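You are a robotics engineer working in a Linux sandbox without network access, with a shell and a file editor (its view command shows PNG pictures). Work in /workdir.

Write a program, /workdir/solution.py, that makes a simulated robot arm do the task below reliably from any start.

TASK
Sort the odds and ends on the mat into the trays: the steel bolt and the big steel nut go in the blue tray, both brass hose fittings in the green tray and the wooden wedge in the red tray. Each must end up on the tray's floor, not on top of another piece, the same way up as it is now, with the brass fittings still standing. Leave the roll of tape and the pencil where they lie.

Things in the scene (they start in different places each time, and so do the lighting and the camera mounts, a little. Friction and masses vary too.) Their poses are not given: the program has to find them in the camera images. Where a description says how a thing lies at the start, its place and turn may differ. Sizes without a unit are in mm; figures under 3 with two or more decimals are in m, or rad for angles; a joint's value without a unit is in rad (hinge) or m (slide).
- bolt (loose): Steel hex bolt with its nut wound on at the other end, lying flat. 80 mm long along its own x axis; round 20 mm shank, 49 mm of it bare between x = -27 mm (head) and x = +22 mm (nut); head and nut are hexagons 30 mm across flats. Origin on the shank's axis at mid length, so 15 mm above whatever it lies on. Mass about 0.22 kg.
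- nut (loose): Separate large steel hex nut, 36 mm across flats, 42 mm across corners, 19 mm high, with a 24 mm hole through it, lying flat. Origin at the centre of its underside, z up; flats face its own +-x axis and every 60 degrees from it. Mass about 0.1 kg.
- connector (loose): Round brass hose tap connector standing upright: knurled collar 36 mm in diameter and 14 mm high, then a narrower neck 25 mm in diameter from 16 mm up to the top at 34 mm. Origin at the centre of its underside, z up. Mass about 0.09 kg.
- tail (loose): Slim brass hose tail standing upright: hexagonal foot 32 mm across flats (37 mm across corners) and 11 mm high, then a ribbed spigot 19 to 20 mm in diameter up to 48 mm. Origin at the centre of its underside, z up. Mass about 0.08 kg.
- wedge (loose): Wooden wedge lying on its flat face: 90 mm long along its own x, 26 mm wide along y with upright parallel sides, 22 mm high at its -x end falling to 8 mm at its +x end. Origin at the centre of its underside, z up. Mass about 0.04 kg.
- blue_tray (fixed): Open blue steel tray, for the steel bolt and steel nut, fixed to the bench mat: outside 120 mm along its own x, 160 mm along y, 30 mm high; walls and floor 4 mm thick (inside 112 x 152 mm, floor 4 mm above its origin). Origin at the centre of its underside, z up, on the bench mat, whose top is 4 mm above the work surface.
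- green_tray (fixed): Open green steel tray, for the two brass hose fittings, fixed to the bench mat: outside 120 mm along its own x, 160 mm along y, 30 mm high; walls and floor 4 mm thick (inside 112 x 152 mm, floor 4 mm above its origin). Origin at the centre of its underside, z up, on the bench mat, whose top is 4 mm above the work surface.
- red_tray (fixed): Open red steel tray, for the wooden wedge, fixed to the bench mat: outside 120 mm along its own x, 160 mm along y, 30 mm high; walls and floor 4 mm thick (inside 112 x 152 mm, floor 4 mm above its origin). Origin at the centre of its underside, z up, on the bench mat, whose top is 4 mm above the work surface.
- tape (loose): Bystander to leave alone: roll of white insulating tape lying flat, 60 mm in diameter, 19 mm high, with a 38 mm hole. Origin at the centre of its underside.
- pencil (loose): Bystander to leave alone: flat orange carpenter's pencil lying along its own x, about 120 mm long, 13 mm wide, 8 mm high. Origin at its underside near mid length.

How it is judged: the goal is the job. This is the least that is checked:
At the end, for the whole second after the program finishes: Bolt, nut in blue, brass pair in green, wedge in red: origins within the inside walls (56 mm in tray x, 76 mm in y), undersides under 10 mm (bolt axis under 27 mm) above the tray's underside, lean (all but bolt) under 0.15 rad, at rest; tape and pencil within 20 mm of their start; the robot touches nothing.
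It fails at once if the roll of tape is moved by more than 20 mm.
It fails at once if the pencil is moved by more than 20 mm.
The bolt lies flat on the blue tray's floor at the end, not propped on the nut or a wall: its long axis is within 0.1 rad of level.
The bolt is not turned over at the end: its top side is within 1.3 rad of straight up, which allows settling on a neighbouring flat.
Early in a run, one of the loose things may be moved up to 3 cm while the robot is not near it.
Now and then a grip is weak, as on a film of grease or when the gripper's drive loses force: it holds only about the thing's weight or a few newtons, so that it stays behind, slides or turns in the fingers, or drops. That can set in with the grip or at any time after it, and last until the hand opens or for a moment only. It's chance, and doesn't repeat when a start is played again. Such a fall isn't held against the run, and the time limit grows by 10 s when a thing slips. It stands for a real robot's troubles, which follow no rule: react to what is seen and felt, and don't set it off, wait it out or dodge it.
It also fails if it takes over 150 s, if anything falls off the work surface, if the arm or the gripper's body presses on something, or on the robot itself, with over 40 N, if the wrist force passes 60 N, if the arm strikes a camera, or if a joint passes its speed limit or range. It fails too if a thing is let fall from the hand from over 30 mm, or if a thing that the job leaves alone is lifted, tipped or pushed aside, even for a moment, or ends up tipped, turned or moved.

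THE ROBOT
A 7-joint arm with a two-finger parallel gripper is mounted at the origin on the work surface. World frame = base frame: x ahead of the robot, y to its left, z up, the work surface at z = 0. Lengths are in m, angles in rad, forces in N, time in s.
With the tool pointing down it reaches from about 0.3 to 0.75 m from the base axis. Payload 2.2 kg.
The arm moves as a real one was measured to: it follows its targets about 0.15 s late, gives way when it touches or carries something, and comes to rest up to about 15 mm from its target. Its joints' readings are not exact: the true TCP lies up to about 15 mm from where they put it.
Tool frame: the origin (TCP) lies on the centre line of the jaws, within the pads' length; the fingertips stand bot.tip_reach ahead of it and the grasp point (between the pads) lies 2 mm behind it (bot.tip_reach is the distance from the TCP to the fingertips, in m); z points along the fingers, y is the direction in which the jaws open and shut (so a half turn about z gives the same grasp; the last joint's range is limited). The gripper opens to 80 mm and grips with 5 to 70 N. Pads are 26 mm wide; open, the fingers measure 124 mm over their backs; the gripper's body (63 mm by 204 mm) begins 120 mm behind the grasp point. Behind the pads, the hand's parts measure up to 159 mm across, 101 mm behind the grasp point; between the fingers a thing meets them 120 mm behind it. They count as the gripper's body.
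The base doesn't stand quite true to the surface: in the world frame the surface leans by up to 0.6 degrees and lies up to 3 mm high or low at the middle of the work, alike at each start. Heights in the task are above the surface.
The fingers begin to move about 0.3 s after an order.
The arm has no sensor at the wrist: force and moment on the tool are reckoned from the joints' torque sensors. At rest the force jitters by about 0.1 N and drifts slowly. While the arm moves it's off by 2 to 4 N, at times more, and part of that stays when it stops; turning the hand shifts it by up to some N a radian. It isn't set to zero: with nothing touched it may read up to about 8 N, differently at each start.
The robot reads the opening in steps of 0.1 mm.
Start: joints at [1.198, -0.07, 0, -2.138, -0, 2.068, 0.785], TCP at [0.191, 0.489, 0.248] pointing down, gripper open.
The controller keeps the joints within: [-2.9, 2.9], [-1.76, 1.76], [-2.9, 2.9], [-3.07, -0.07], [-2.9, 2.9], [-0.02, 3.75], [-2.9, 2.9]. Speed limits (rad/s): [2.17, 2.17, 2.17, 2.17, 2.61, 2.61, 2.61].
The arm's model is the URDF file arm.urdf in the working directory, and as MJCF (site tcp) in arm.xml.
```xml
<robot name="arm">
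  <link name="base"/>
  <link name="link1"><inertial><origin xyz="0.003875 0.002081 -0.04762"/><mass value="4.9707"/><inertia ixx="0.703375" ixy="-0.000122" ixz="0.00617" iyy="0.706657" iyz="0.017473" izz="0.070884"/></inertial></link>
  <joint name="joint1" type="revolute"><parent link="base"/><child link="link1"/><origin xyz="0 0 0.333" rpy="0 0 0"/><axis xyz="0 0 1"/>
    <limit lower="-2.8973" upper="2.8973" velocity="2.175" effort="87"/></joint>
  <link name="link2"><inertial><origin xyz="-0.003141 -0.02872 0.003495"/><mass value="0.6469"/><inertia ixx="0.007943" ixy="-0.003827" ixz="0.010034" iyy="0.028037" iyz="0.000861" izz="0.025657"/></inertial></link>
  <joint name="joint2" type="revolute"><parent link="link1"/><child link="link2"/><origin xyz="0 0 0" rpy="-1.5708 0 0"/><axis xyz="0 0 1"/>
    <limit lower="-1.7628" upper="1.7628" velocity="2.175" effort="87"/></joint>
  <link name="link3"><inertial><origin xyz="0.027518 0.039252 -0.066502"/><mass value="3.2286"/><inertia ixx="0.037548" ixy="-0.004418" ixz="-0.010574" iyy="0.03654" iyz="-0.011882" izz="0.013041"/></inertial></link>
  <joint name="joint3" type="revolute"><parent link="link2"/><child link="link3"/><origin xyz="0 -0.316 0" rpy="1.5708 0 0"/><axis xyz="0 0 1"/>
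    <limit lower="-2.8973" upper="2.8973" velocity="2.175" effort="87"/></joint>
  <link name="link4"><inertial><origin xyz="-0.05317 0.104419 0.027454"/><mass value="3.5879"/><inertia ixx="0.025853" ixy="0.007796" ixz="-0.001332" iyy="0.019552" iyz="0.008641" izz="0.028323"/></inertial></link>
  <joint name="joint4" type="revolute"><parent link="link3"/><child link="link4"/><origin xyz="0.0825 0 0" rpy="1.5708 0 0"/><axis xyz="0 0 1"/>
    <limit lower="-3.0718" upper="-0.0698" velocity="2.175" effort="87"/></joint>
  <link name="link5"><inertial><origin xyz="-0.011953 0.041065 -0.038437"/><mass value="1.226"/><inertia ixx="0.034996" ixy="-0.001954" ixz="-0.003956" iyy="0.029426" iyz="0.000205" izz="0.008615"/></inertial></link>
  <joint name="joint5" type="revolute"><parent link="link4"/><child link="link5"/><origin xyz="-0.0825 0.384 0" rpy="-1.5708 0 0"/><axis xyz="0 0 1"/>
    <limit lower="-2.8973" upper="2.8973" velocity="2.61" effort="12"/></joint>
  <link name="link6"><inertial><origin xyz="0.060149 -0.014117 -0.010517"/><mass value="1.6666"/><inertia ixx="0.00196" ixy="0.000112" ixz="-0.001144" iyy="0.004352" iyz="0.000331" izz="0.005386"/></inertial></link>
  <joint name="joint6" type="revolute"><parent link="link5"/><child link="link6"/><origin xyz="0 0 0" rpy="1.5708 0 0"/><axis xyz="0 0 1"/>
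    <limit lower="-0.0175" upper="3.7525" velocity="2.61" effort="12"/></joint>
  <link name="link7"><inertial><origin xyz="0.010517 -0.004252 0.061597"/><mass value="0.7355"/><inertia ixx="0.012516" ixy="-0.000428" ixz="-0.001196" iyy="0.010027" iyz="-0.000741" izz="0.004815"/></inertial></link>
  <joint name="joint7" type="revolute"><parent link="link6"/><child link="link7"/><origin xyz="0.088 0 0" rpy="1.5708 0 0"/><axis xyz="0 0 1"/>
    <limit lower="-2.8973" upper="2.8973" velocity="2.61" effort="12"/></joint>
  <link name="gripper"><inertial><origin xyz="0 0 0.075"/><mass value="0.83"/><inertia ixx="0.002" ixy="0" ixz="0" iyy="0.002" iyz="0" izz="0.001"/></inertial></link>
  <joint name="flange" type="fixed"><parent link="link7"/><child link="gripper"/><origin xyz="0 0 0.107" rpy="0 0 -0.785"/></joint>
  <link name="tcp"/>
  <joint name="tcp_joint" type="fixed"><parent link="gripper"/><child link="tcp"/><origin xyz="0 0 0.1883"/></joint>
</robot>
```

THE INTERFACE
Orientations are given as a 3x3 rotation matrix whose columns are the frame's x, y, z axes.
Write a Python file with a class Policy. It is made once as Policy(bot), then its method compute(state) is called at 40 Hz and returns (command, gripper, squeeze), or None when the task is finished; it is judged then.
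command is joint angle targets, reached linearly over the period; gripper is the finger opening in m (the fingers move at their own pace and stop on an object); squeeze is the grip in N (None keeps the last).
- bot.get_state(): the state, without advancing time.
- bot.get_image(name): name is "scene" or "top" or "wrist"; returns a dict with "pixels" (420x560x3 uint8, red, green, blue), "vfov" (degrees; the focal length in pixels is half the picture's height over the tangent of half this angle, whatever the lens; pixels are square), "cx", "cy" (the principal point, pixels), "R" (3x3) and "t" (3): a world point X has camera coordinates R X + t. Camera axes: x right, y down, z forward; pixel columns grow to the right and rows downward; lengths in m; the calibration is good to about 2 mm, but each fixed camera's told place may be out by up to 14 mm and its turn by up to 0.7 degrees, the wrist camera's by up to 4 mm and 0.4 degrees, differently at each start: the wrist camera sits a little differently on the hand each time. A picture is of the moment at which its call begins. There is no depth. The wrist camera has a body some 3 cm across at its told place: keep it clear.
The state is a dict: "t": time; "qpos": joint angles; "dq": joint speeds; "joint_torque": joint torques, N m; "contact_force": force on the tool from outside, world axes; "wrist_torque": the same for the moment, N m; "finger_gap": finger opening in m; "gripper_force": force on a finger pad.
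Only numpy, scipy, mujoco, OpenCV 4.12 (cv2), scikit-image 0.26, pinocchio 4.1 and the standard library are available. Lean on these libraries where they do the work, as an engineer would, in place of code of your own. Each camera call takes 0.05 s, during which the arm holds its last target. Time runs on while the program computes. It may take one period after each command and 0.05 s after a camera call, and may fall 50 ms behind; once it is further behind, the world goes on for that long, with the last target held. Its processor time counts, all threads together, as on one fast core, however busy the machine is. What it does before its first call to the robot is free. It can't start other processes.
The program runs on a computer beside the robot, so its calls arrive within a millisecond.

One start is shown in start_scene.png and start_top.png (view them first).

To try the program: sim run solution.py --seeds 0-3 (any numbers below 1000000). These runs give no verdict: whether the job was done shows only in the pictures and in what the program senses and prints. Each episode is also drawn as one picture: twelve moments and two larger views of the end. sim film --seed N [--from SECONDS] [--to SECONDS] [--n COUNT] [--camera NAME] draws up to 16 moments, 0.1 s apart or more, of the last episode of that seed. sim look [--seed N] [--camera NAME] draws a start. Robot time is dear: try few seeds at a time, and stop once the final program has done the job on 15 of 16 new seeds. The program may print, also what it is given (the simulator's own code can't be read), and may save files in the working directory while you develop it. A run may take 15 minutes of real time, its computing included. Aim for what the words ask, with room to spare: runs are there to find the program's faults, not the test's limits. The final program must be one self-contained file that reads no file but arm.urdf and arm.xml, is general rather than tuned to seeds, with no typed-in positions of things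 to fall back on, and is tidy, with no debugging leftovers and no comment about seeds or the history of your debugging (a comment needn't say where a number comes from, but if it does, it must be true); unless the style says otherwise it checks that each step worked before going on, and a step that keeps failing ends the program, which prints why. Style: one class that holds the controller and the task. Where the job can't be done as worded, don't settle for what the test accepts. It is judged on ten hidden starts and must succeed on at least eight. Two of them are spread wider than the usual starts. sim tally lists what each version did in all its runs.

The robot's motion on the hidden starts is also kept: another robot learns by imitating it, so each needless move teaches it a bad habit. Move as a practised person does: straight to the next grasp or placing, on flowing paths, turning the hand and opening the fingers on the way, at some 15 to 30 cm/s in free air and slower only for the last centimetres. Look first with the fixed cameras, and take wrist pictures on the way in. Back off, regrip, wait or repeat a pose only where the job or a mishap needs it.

View /workdir/start_scene.png

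View /workdir/start_top.png

```bash
cd /workdir; ls -la; cat arm.xml; sim --help; nproc; python -V
```

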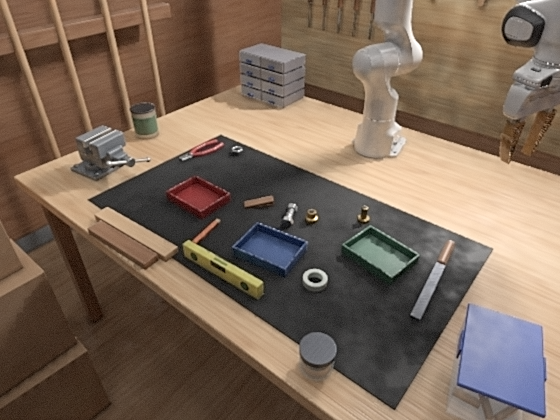

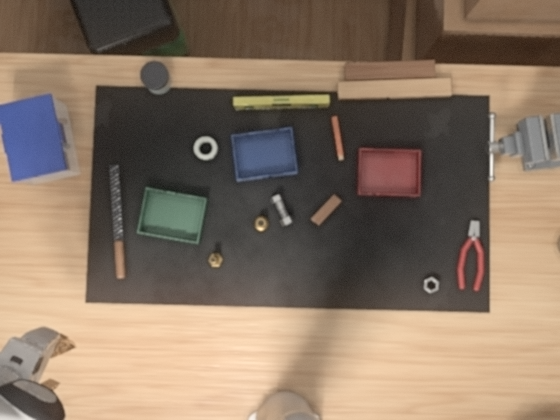

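```text
total 664
drwxr-xr-x  3 agent agent   4096 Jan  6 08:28 .
drwxr-xr-x 23 root  root    4096 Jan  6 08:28 ..
-rw-r--r--  1 agent agent   3568 Jan  1  1970 arm.urdf
-rw-r--r--  1 agent agent   2539 Jan  1  1970 arm.xml
drwxr-xr-x  2 agent agent   4096 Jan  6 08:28 pics
-rw-r--r--  1 agent agent 375955 Jan  1  1970 start_scene.png
-rw-r--r--  1 agent agent 281088 Jan  1  1970 start_top.png
<mujoco model="arm">
  <compiler angle="radian" eulerseq="XYZ"/>
  <worldbody>
    <body name="link1" pos="0 0 0.333" euler="0 0 0">
      <joint name="joint1" axis="0 0 1" range="-2.8973 2.8973" armature="0.178"/>
      <inertial pos="0.003875 0.002081 -0.04762" mass="4.9707" fullinertia="0.703375 0.706657 0.070884 -0.000122 0.00617 0.017473"/>
      <body name="link2" pos="0 0 0" euler="-1.5708 0 0">
        <joint name="joint2" axis="0 0 1" range="-1.7628 1.7628" armature="0.224"/>
        <inertial pos="-0.003141 -0.02872 0.003495" mass="0.6469" fullinertia="0.007943 0.028037 0.025657 -0.003827 0.010034 0.000861"/>
        <body name="link3" pos="0 -0.316 0" euler="1.5708 0 0">
          <joint name="joint3" axis="0 0 1" range="-2.8973 2.8973" armature="0.163"/>
          <inertial pos="0.027518 0.039252 -0.066502" mass="3.2286" fullinertia="0.037548 0.03654 0.013041 -0.004418 -0.010574 -0.011882"/>
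          <body name="link4" pos="0.0825 0 0" euler="1.5708 0 0">
            <joint name="joint4" axis="0 0 1" range="-3.0718 -0.0698" armature="0.0147"/>
            <inertial pos="-0.05317 0.104419 0.027454" mass="3.5879" fullinertia="0.025853 0.019552 0.028323 0.007796 -0.001332 0.008641"/>
            <body name="link5" pos="-0.0825 0.384 0" euler="-1.5708 0 0">
              <joint name="joint5" axis="0 0 1" range="-2.8973 2.8973" armature="0.0793"/>
              <inertial pos="-0.011953 0.041065 -0.038437" mass="1.226" fullinertia="0.034996 0.029426 0.008615 -0.001954 -0.003956 0.000205"/>
              <body name="link6" pos="0 0 0" euler="1.5708 0 0">
                <joint name="joint6" axis="0 0 1" range="-0.0175 3.7525" armature="0.0414"/>
                <inertial pos="0.060149 -0.014117 -0.010517" mass="1.6666" fullinertia="0.00196 0.004352 0.005386 0.000112 -0.001144 0.000331"/>
                <body name="link7" pos="0.088 0 0" euler="1.5708 0 0">
                  <joint name="joint7" axis="0 0 1" range="-2.8973 2.8973" armature="0.0268"/>
                  <inertial pos="0.010517 -0.004252 0.061597" mass="0.7355" fullinertia="0.012516 0.010027 0.004815 -0.000428 -0.001196 -0.000741"/>
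                  <body name="gripper" pos="0 0 0.107" euler="0 0 -0.785">
                    <inertial pos="0 0 0.075" mass="0.83" diaginertia="0.002 0.002 0.001"/>
                    <site name="tcp" pos="0 0 0.1883"/>
                  </body>
                </body>
              </body>
            </body>
          </body>
        </body>
      </body>
    </body>
  </worldbody>
</mujoco>usage: sim [-h] {run,look,film,tally} ...

positional arguments:
  {run,look,film,tally}

options:
  -h, --help            show this help message and exit
4
Python 3.13.15
```

```bash
cd /workdir; for c in run look film tally; do sim $c --help; done; for s in 0 1 2 3 4 5; do sim look --seed $s --camera top; done; ls pics; python -c "import matplotlib" 
```

```text
usage: sim run [-h] [--seeds SEEDS] [--film] program

positional arguments:
  program

options:
  -h, --help     show this help message and exit
  --seeds SEEDS
  --film
usage: sim look [-h] [--seed SEED] [--camera CAMERA]

options:
  -h, --help       show this help message and exit
  --seed SEED
  --camera CAMERA
usage: sim film [-h] [--seed SEED] [--from START] [--to STOP] [--n N]
                [--camera CAMERA]

options:
  -h, --help       show this help message and exit
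  --seed SEED
  --from START
  --to STOP
  --n N
  --camera CAMERA
usage: sim tally [-h] [program]

positional arguments:
  program

options:
  -h, --help  show this help message and exit
picture: /workdir/pics/look_1.png
picture: /workdir/pics/look_2.png
picture: /workdir/pics/look_3.png
picture: /workdir/pics/look_4.png
picture: /workdir/pics/look_5.png
picture: /workdir/pics/look_6.png
look_1.png
look_2.png
look_3.png
look_4.png
look_5.png
look_6.png
Traceback (most recent call last):
  File "<string>", line 1, in <module>
    import matplotlib
ModuleNotFoundError: No module named 'matplotlib'
```

```bash
cd /workdir; python -c "
import cv2,numpy as np
im=[cv2.imread(f'pics/look_{i}.png') for i in range(1,7)]
print(im[0].shape)
cv2.imwrite('m.png',np.vstack([np.hstack(im[:3]),np.hstack(im[3:])]))"; sim look --seed 0 --camera wrist
```

View /workdir/m.png

View /workdir/pics/look_7.png

```text
(420, 560, 3)
picture: /workdir/pics/look_7.png
```

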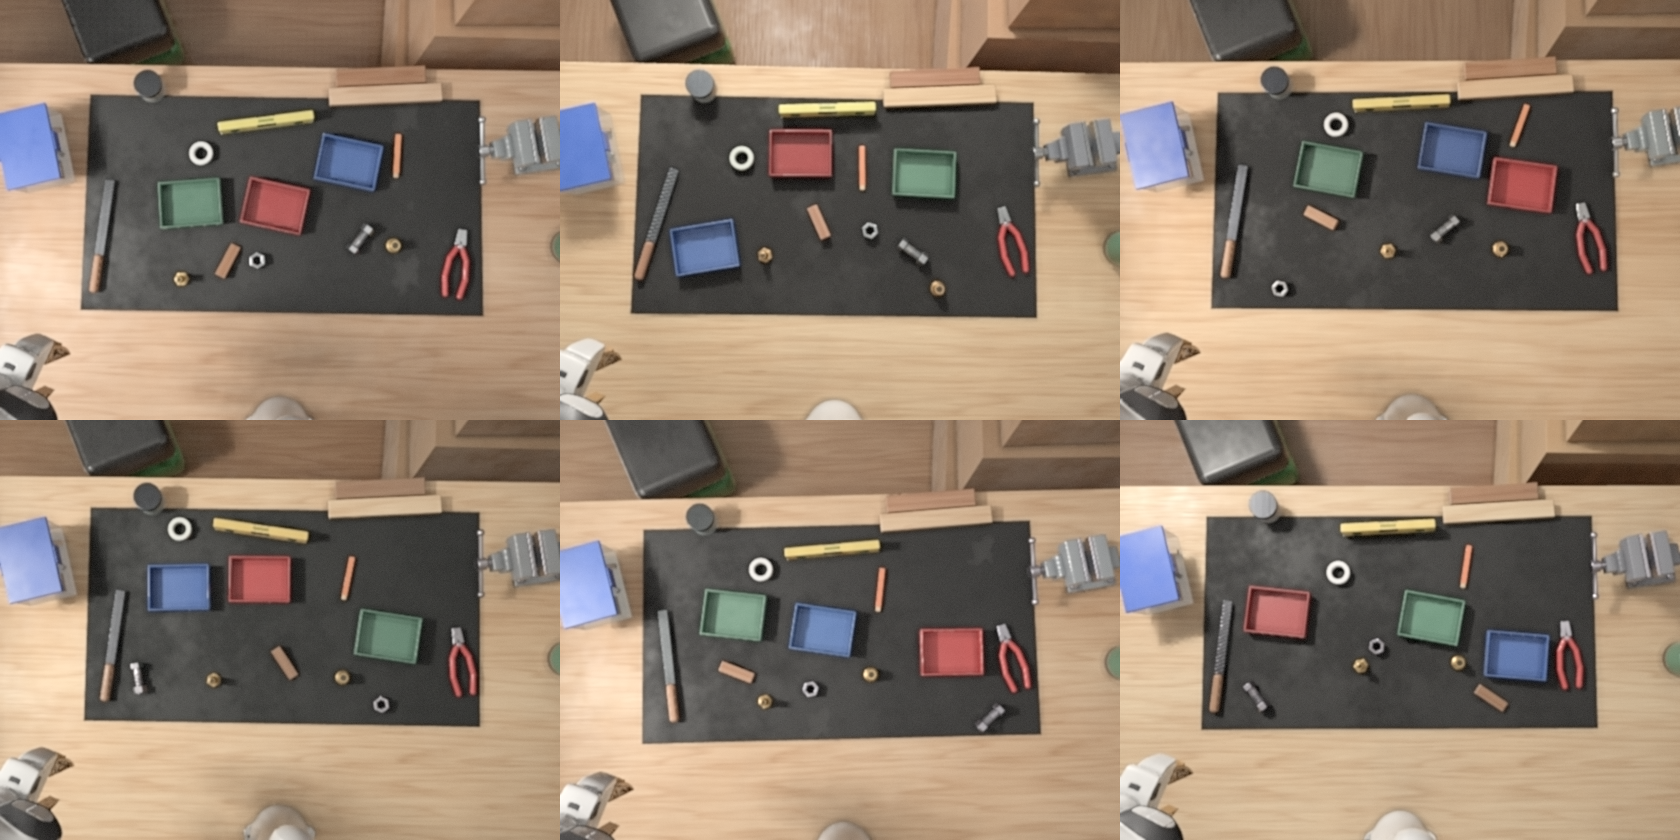

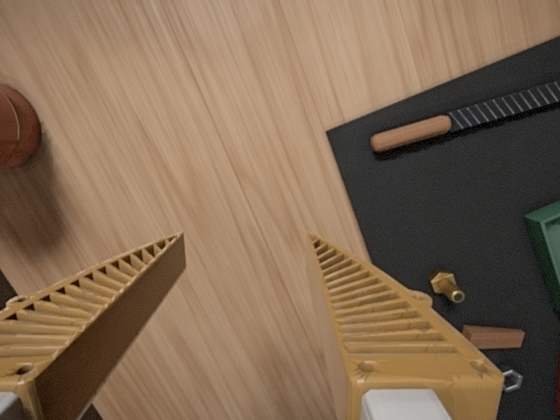

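```bash
cd /workdir; mkdir -p dev data; cat > dev/probe0.py <<'E'
import numpy as np, pickle, mujoco, time
class Policy:
    def __init__(s,bot):
        s.bot=bot
        print([a for a in dir(bot) if not a.startswith('__')], bot.tip_reach)
        st=bot.get_state(); print(st)
        m=mujoco.MjModel.from_xml_path('arm.xml'); d=mujoco.MjData(m); d.qpos[:]=st['qpos']; mujoco.mj_kinematics(m,d)
        p=d.site_xpos[0]; R=d.site_xmat[0].reshape(3,3); print(p,R)
        o={}
        for n in ('top','scene','wrist'):
            im=bot.get_image(n); o[n]=im
            print(n,{k:v for k,v in im.items() if k!='pixels'}); Rc=np.array(im['R']); c=-Rc.T@im['t']; print('pos',c)
        print('cam in tool',R.T@(c-p), R.T@Rc.T)
        pickle.dump(o,open(f'data/p0_{time.time()}.pkl','wb'))
    def compute(s,st): return None
E
sim run dev/probe0.py --seeds 0-1; ls data
```

```text
seed 0: ran (1.45 s)
  peaks (forces smoothed over 0.04 s; joint_speed as a share of its limit): {'wrist_N': 0.04, 'joint_speed': 0.0}
  printed:
    ['PlanningError', 'get_image', 'get_state', 'tip_reach'] 0.017
    {'t': 0.0, 'qpos': array([ 1.19799683e+00, -7.11097573e-02,  5.83265271e-06, -2.14156176e+00,
           -7.74179221e-08,  2.06799014e+00,  7.85005720e-01]), 'dq': array([-1.98609119e-03, -9.92883079e-04, -1.49870249e-03,  5.05353061e-05,
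            1.07920598e-03,  2.35334958e-03,  1.65247143e-04]), 'joint_torque': array([  0.58768139, -29.34276414,   0.51615222,  23.73263307,
             0.79612536,   2.24445334,  -0.06602718]), 'contact_force': array([ 1.51685989,  1.65725287, -2.69563999]), 'wrist_torque': array([ 0.2028031 , -0.37376861, -0.11684555]), 'gripper_force': 0.0, 'finger_gap': 0.08052}
    [0.1907359  0.48772588 0.24697807] [[ 3.64222333e-01  9.31311589e-01 -9.03028724e-04]
     [ 9.31308773e-01 -3.64223452e-01 -2.29026918e-03]
     [-2.46185847e-03 -6.83138872e-06 -9.99996970e-01]]
    top {'vfov': 43.99932901960503, 'cx': 285.61520822045884, 'cy': 208.70923060767512, 'R': array([[ 0.00541249, -0.99998328,  0.00203345],
           [-0.99720005, -0.00554907, -0.07457396],
           [ 0.07458399, -0.00162413, -0.99721341]]), 't': array([-0.01002472,  0.56173702,  1.35395796])}
    pos [ 0.45923485 -0.00470843  1.39209638]
    scene {'vfov': 52.87652453585665, 'cx': 281.86241698018836, 'cy': 207.86748768334024, 'R': array([[-0.61683396,  0.78702465,  0.01039577],
           [ 0.47744717,  0.38463634, -0.78999942],
           [-0.62574761, -0.48233504, -0.61301944]]), 't': array([ 0.3420973 , -0.22110098,  1.58135478])}
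    pos [1.30611025 0.57854729 0.79117521]
    wrist {'vfov': 71.12861629006272, 'cx': 279.58578572346295, 'cy': 209.66846635825632, 'R': array([[ 9.31288797e-01, -3.64281719e-01,  7.45289916e-05],
           [-3.53767096e-01, -9.04359249e-01,  2.38711522e-01],
           [-8.68908428e-02, -2.22335732e-01, -9.71090523e-01]]), 't': array([-0.02365497,  0.4773429 ,  0.54461586])}
    pos [0.23821995 0.54415996 0.41492581]
    cam in tool [ 0.06943884  0.02366668 -0.16811936] [[-6.27661231e-05 -9.71675254e-01 -2.36320116e-01]
     [ 9.99999995e-01 -8.01789248e-05  6.40730656e-05]
     [-8.12061051e-05 -2.36320111e-01  9.71675254e-01]]
seed 1: ran (1.45 s)
  peaks (forces smoothed over 0.04 s; joint_speed as a share of its limit): {'wrist_N': 0.04, 'joint_speed': 0.0}
  printed:
    ['PlanningError', 'get_image', 'get_state', 'tip_reach'] 0.017
    {'t': 0.0, 'qpos': array([ 1.19800051e+00, -7.11063872e-02,  7.04356485e-07, -2.14156542e+00,
            9.61368997e-07,  2.06799987e+00,  7.84998452e-01]), 'dq': array([-0.00168358, -0.00022462,  0.00244809,  0.00184015,  0.00133888,
            0.0007831 ,  0.00075791]), 'joint_torque': array([  0.59460947, -28.29366958,   0.54442885,  24.2422329 ,
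             0.56464868,   2.99743789,  -0.07189469]), 'contact_force': array([-0.10080347, -2.47695258, -0.7193104 ]), 'wrist_torque': array([-0.11152235,  0.03218034, -0.11784005]), 'gripper_force': 0.0, 'finger_gap': 0.08052}
    [0.19073676 0.48772671 0.24697546] [[ 3.64217366e-01  9.31313532e-01 -9.03239642e-04]
     [ 9.31310723e-01 -3.64218486e-01 -2.28729161e-03]
     [-2.45916221e-03 -8.12543663e-06 -9.99996976e-01]]
    top {'vfov': 43.99932901960503, 'cx': 285.61520822045884, 'cy': 208.70923060767512, 'R': array([[ 0.01460514, -0.99971359,  0.01895836],
           [-0.9968385 , -0.01603888, -0.07781872],
           [ 0.0781005 , -0.01776187, -0.99678725]]), 't': array([-0.01357676,  0.55403143,  1.3284416 ])}
    pos [0.4487262  0.01890878 1.36754507]
    scene {'vfov': 52.87652453585665, 'cx': 281.86241698018836, 'cy': 207.86748768334024, 'R': array([[-0.64080871,  0.76748323, -0.01826735],
           [ 0.4908523 ,  0.3913085 , -0.77842255],
           [-0.59027808, -0.50778652, -0.62747481]]), 't': array([ 0.38162772, -0.26026713,  1.56100431])}
    pos [1.29372972 0.60160881 0.78386441]
    wrist {'vfov': 71.12861629006272, 'cx': 279.58578572346295, 'cy': 209.66846635825632, 'R': array([[ 9.31288797e-01, -3.64281719e-01,  7.45289916e-05],
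           [-3.53767096e-01, -9.04359249e-01,  2.38711522e-01],
           [-8.68908428e-02, -2.22335732e-01, -9.71090523e-01]]), 't': array([-0.02365426,  0.47734269,  0.54461696])}
    pos [0.23821931 0.54416028 0.41492693]
    cam in tool [ 0.06943813  0.02366563 -0.16812293] [[-6.81016827e-05 -9.71674616e-01 -2.36322736e-01]
     [ 9.99999994e-01 -8.56662783e-05  6.40567472e-05]
     [-8.24872045e-05 -2.36322731e-01  9.71674616e-01]]
2 run
p0_1799224252.699686.pkl
p0_1799224252.7104225.pkl
```

```bash
cd /workdir; cat > dev/v0.py <<'E'
import pickle,glob,cv2,numpy as np
o=pickle.load(open(sorted(glob.glob('data/p0*'))[0],'rb'))
im=o['top']; px=im['pixels'][:,:,::-1]
cv2.imwrite('m.png',cv2.resize(px[90:330,70:500],None,fx=4,fy=4,interpolation=cv2.INTER_CUBIC))
f=210/np.tan(np.radians(im['vfov']/2)); R=im['R']; c=-R.T@im['t']
for n,(u,v) in dict(tail=(181,279),wedge=(228,260),nut=(257,260),bolt=(361,238),conn=(393,245),green=(190,203),red=(275,205),blue=(348,162),m1=(91,95),m2=(480,101),m3=(483,315),m4=(81,308)).items():
    d=R.T@[(u-im['cx'])/f,(v-im['cy'])/f,1]; print(n,(c+d*(0.01-c[2])/d[2]).round(3))
E
python dev/v0.py
```

View /workdir/m.png

```text
tail [0.369 0.262 0.01 ]
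wedge [0.419 0.142 0.01 ]
nut [0.42  0.067 0.01 ]
bolt [ 0.481 -0.204  0.01 ]
conn [ 0.464 -0.288  0.01 ]
green [0.566 0.245 0.01 ]
red [0.564 0.023 0.01 ]
blue [ 0.682 -0.168  0.01 ]
m1 [0.849 0.514 0.01 ]
m2 [ 0.853 -0.523  0.01 ]
m3 [ 0.286 -0.522  0.01 ]
m4 [0.291 0.515 0.01 ]
```

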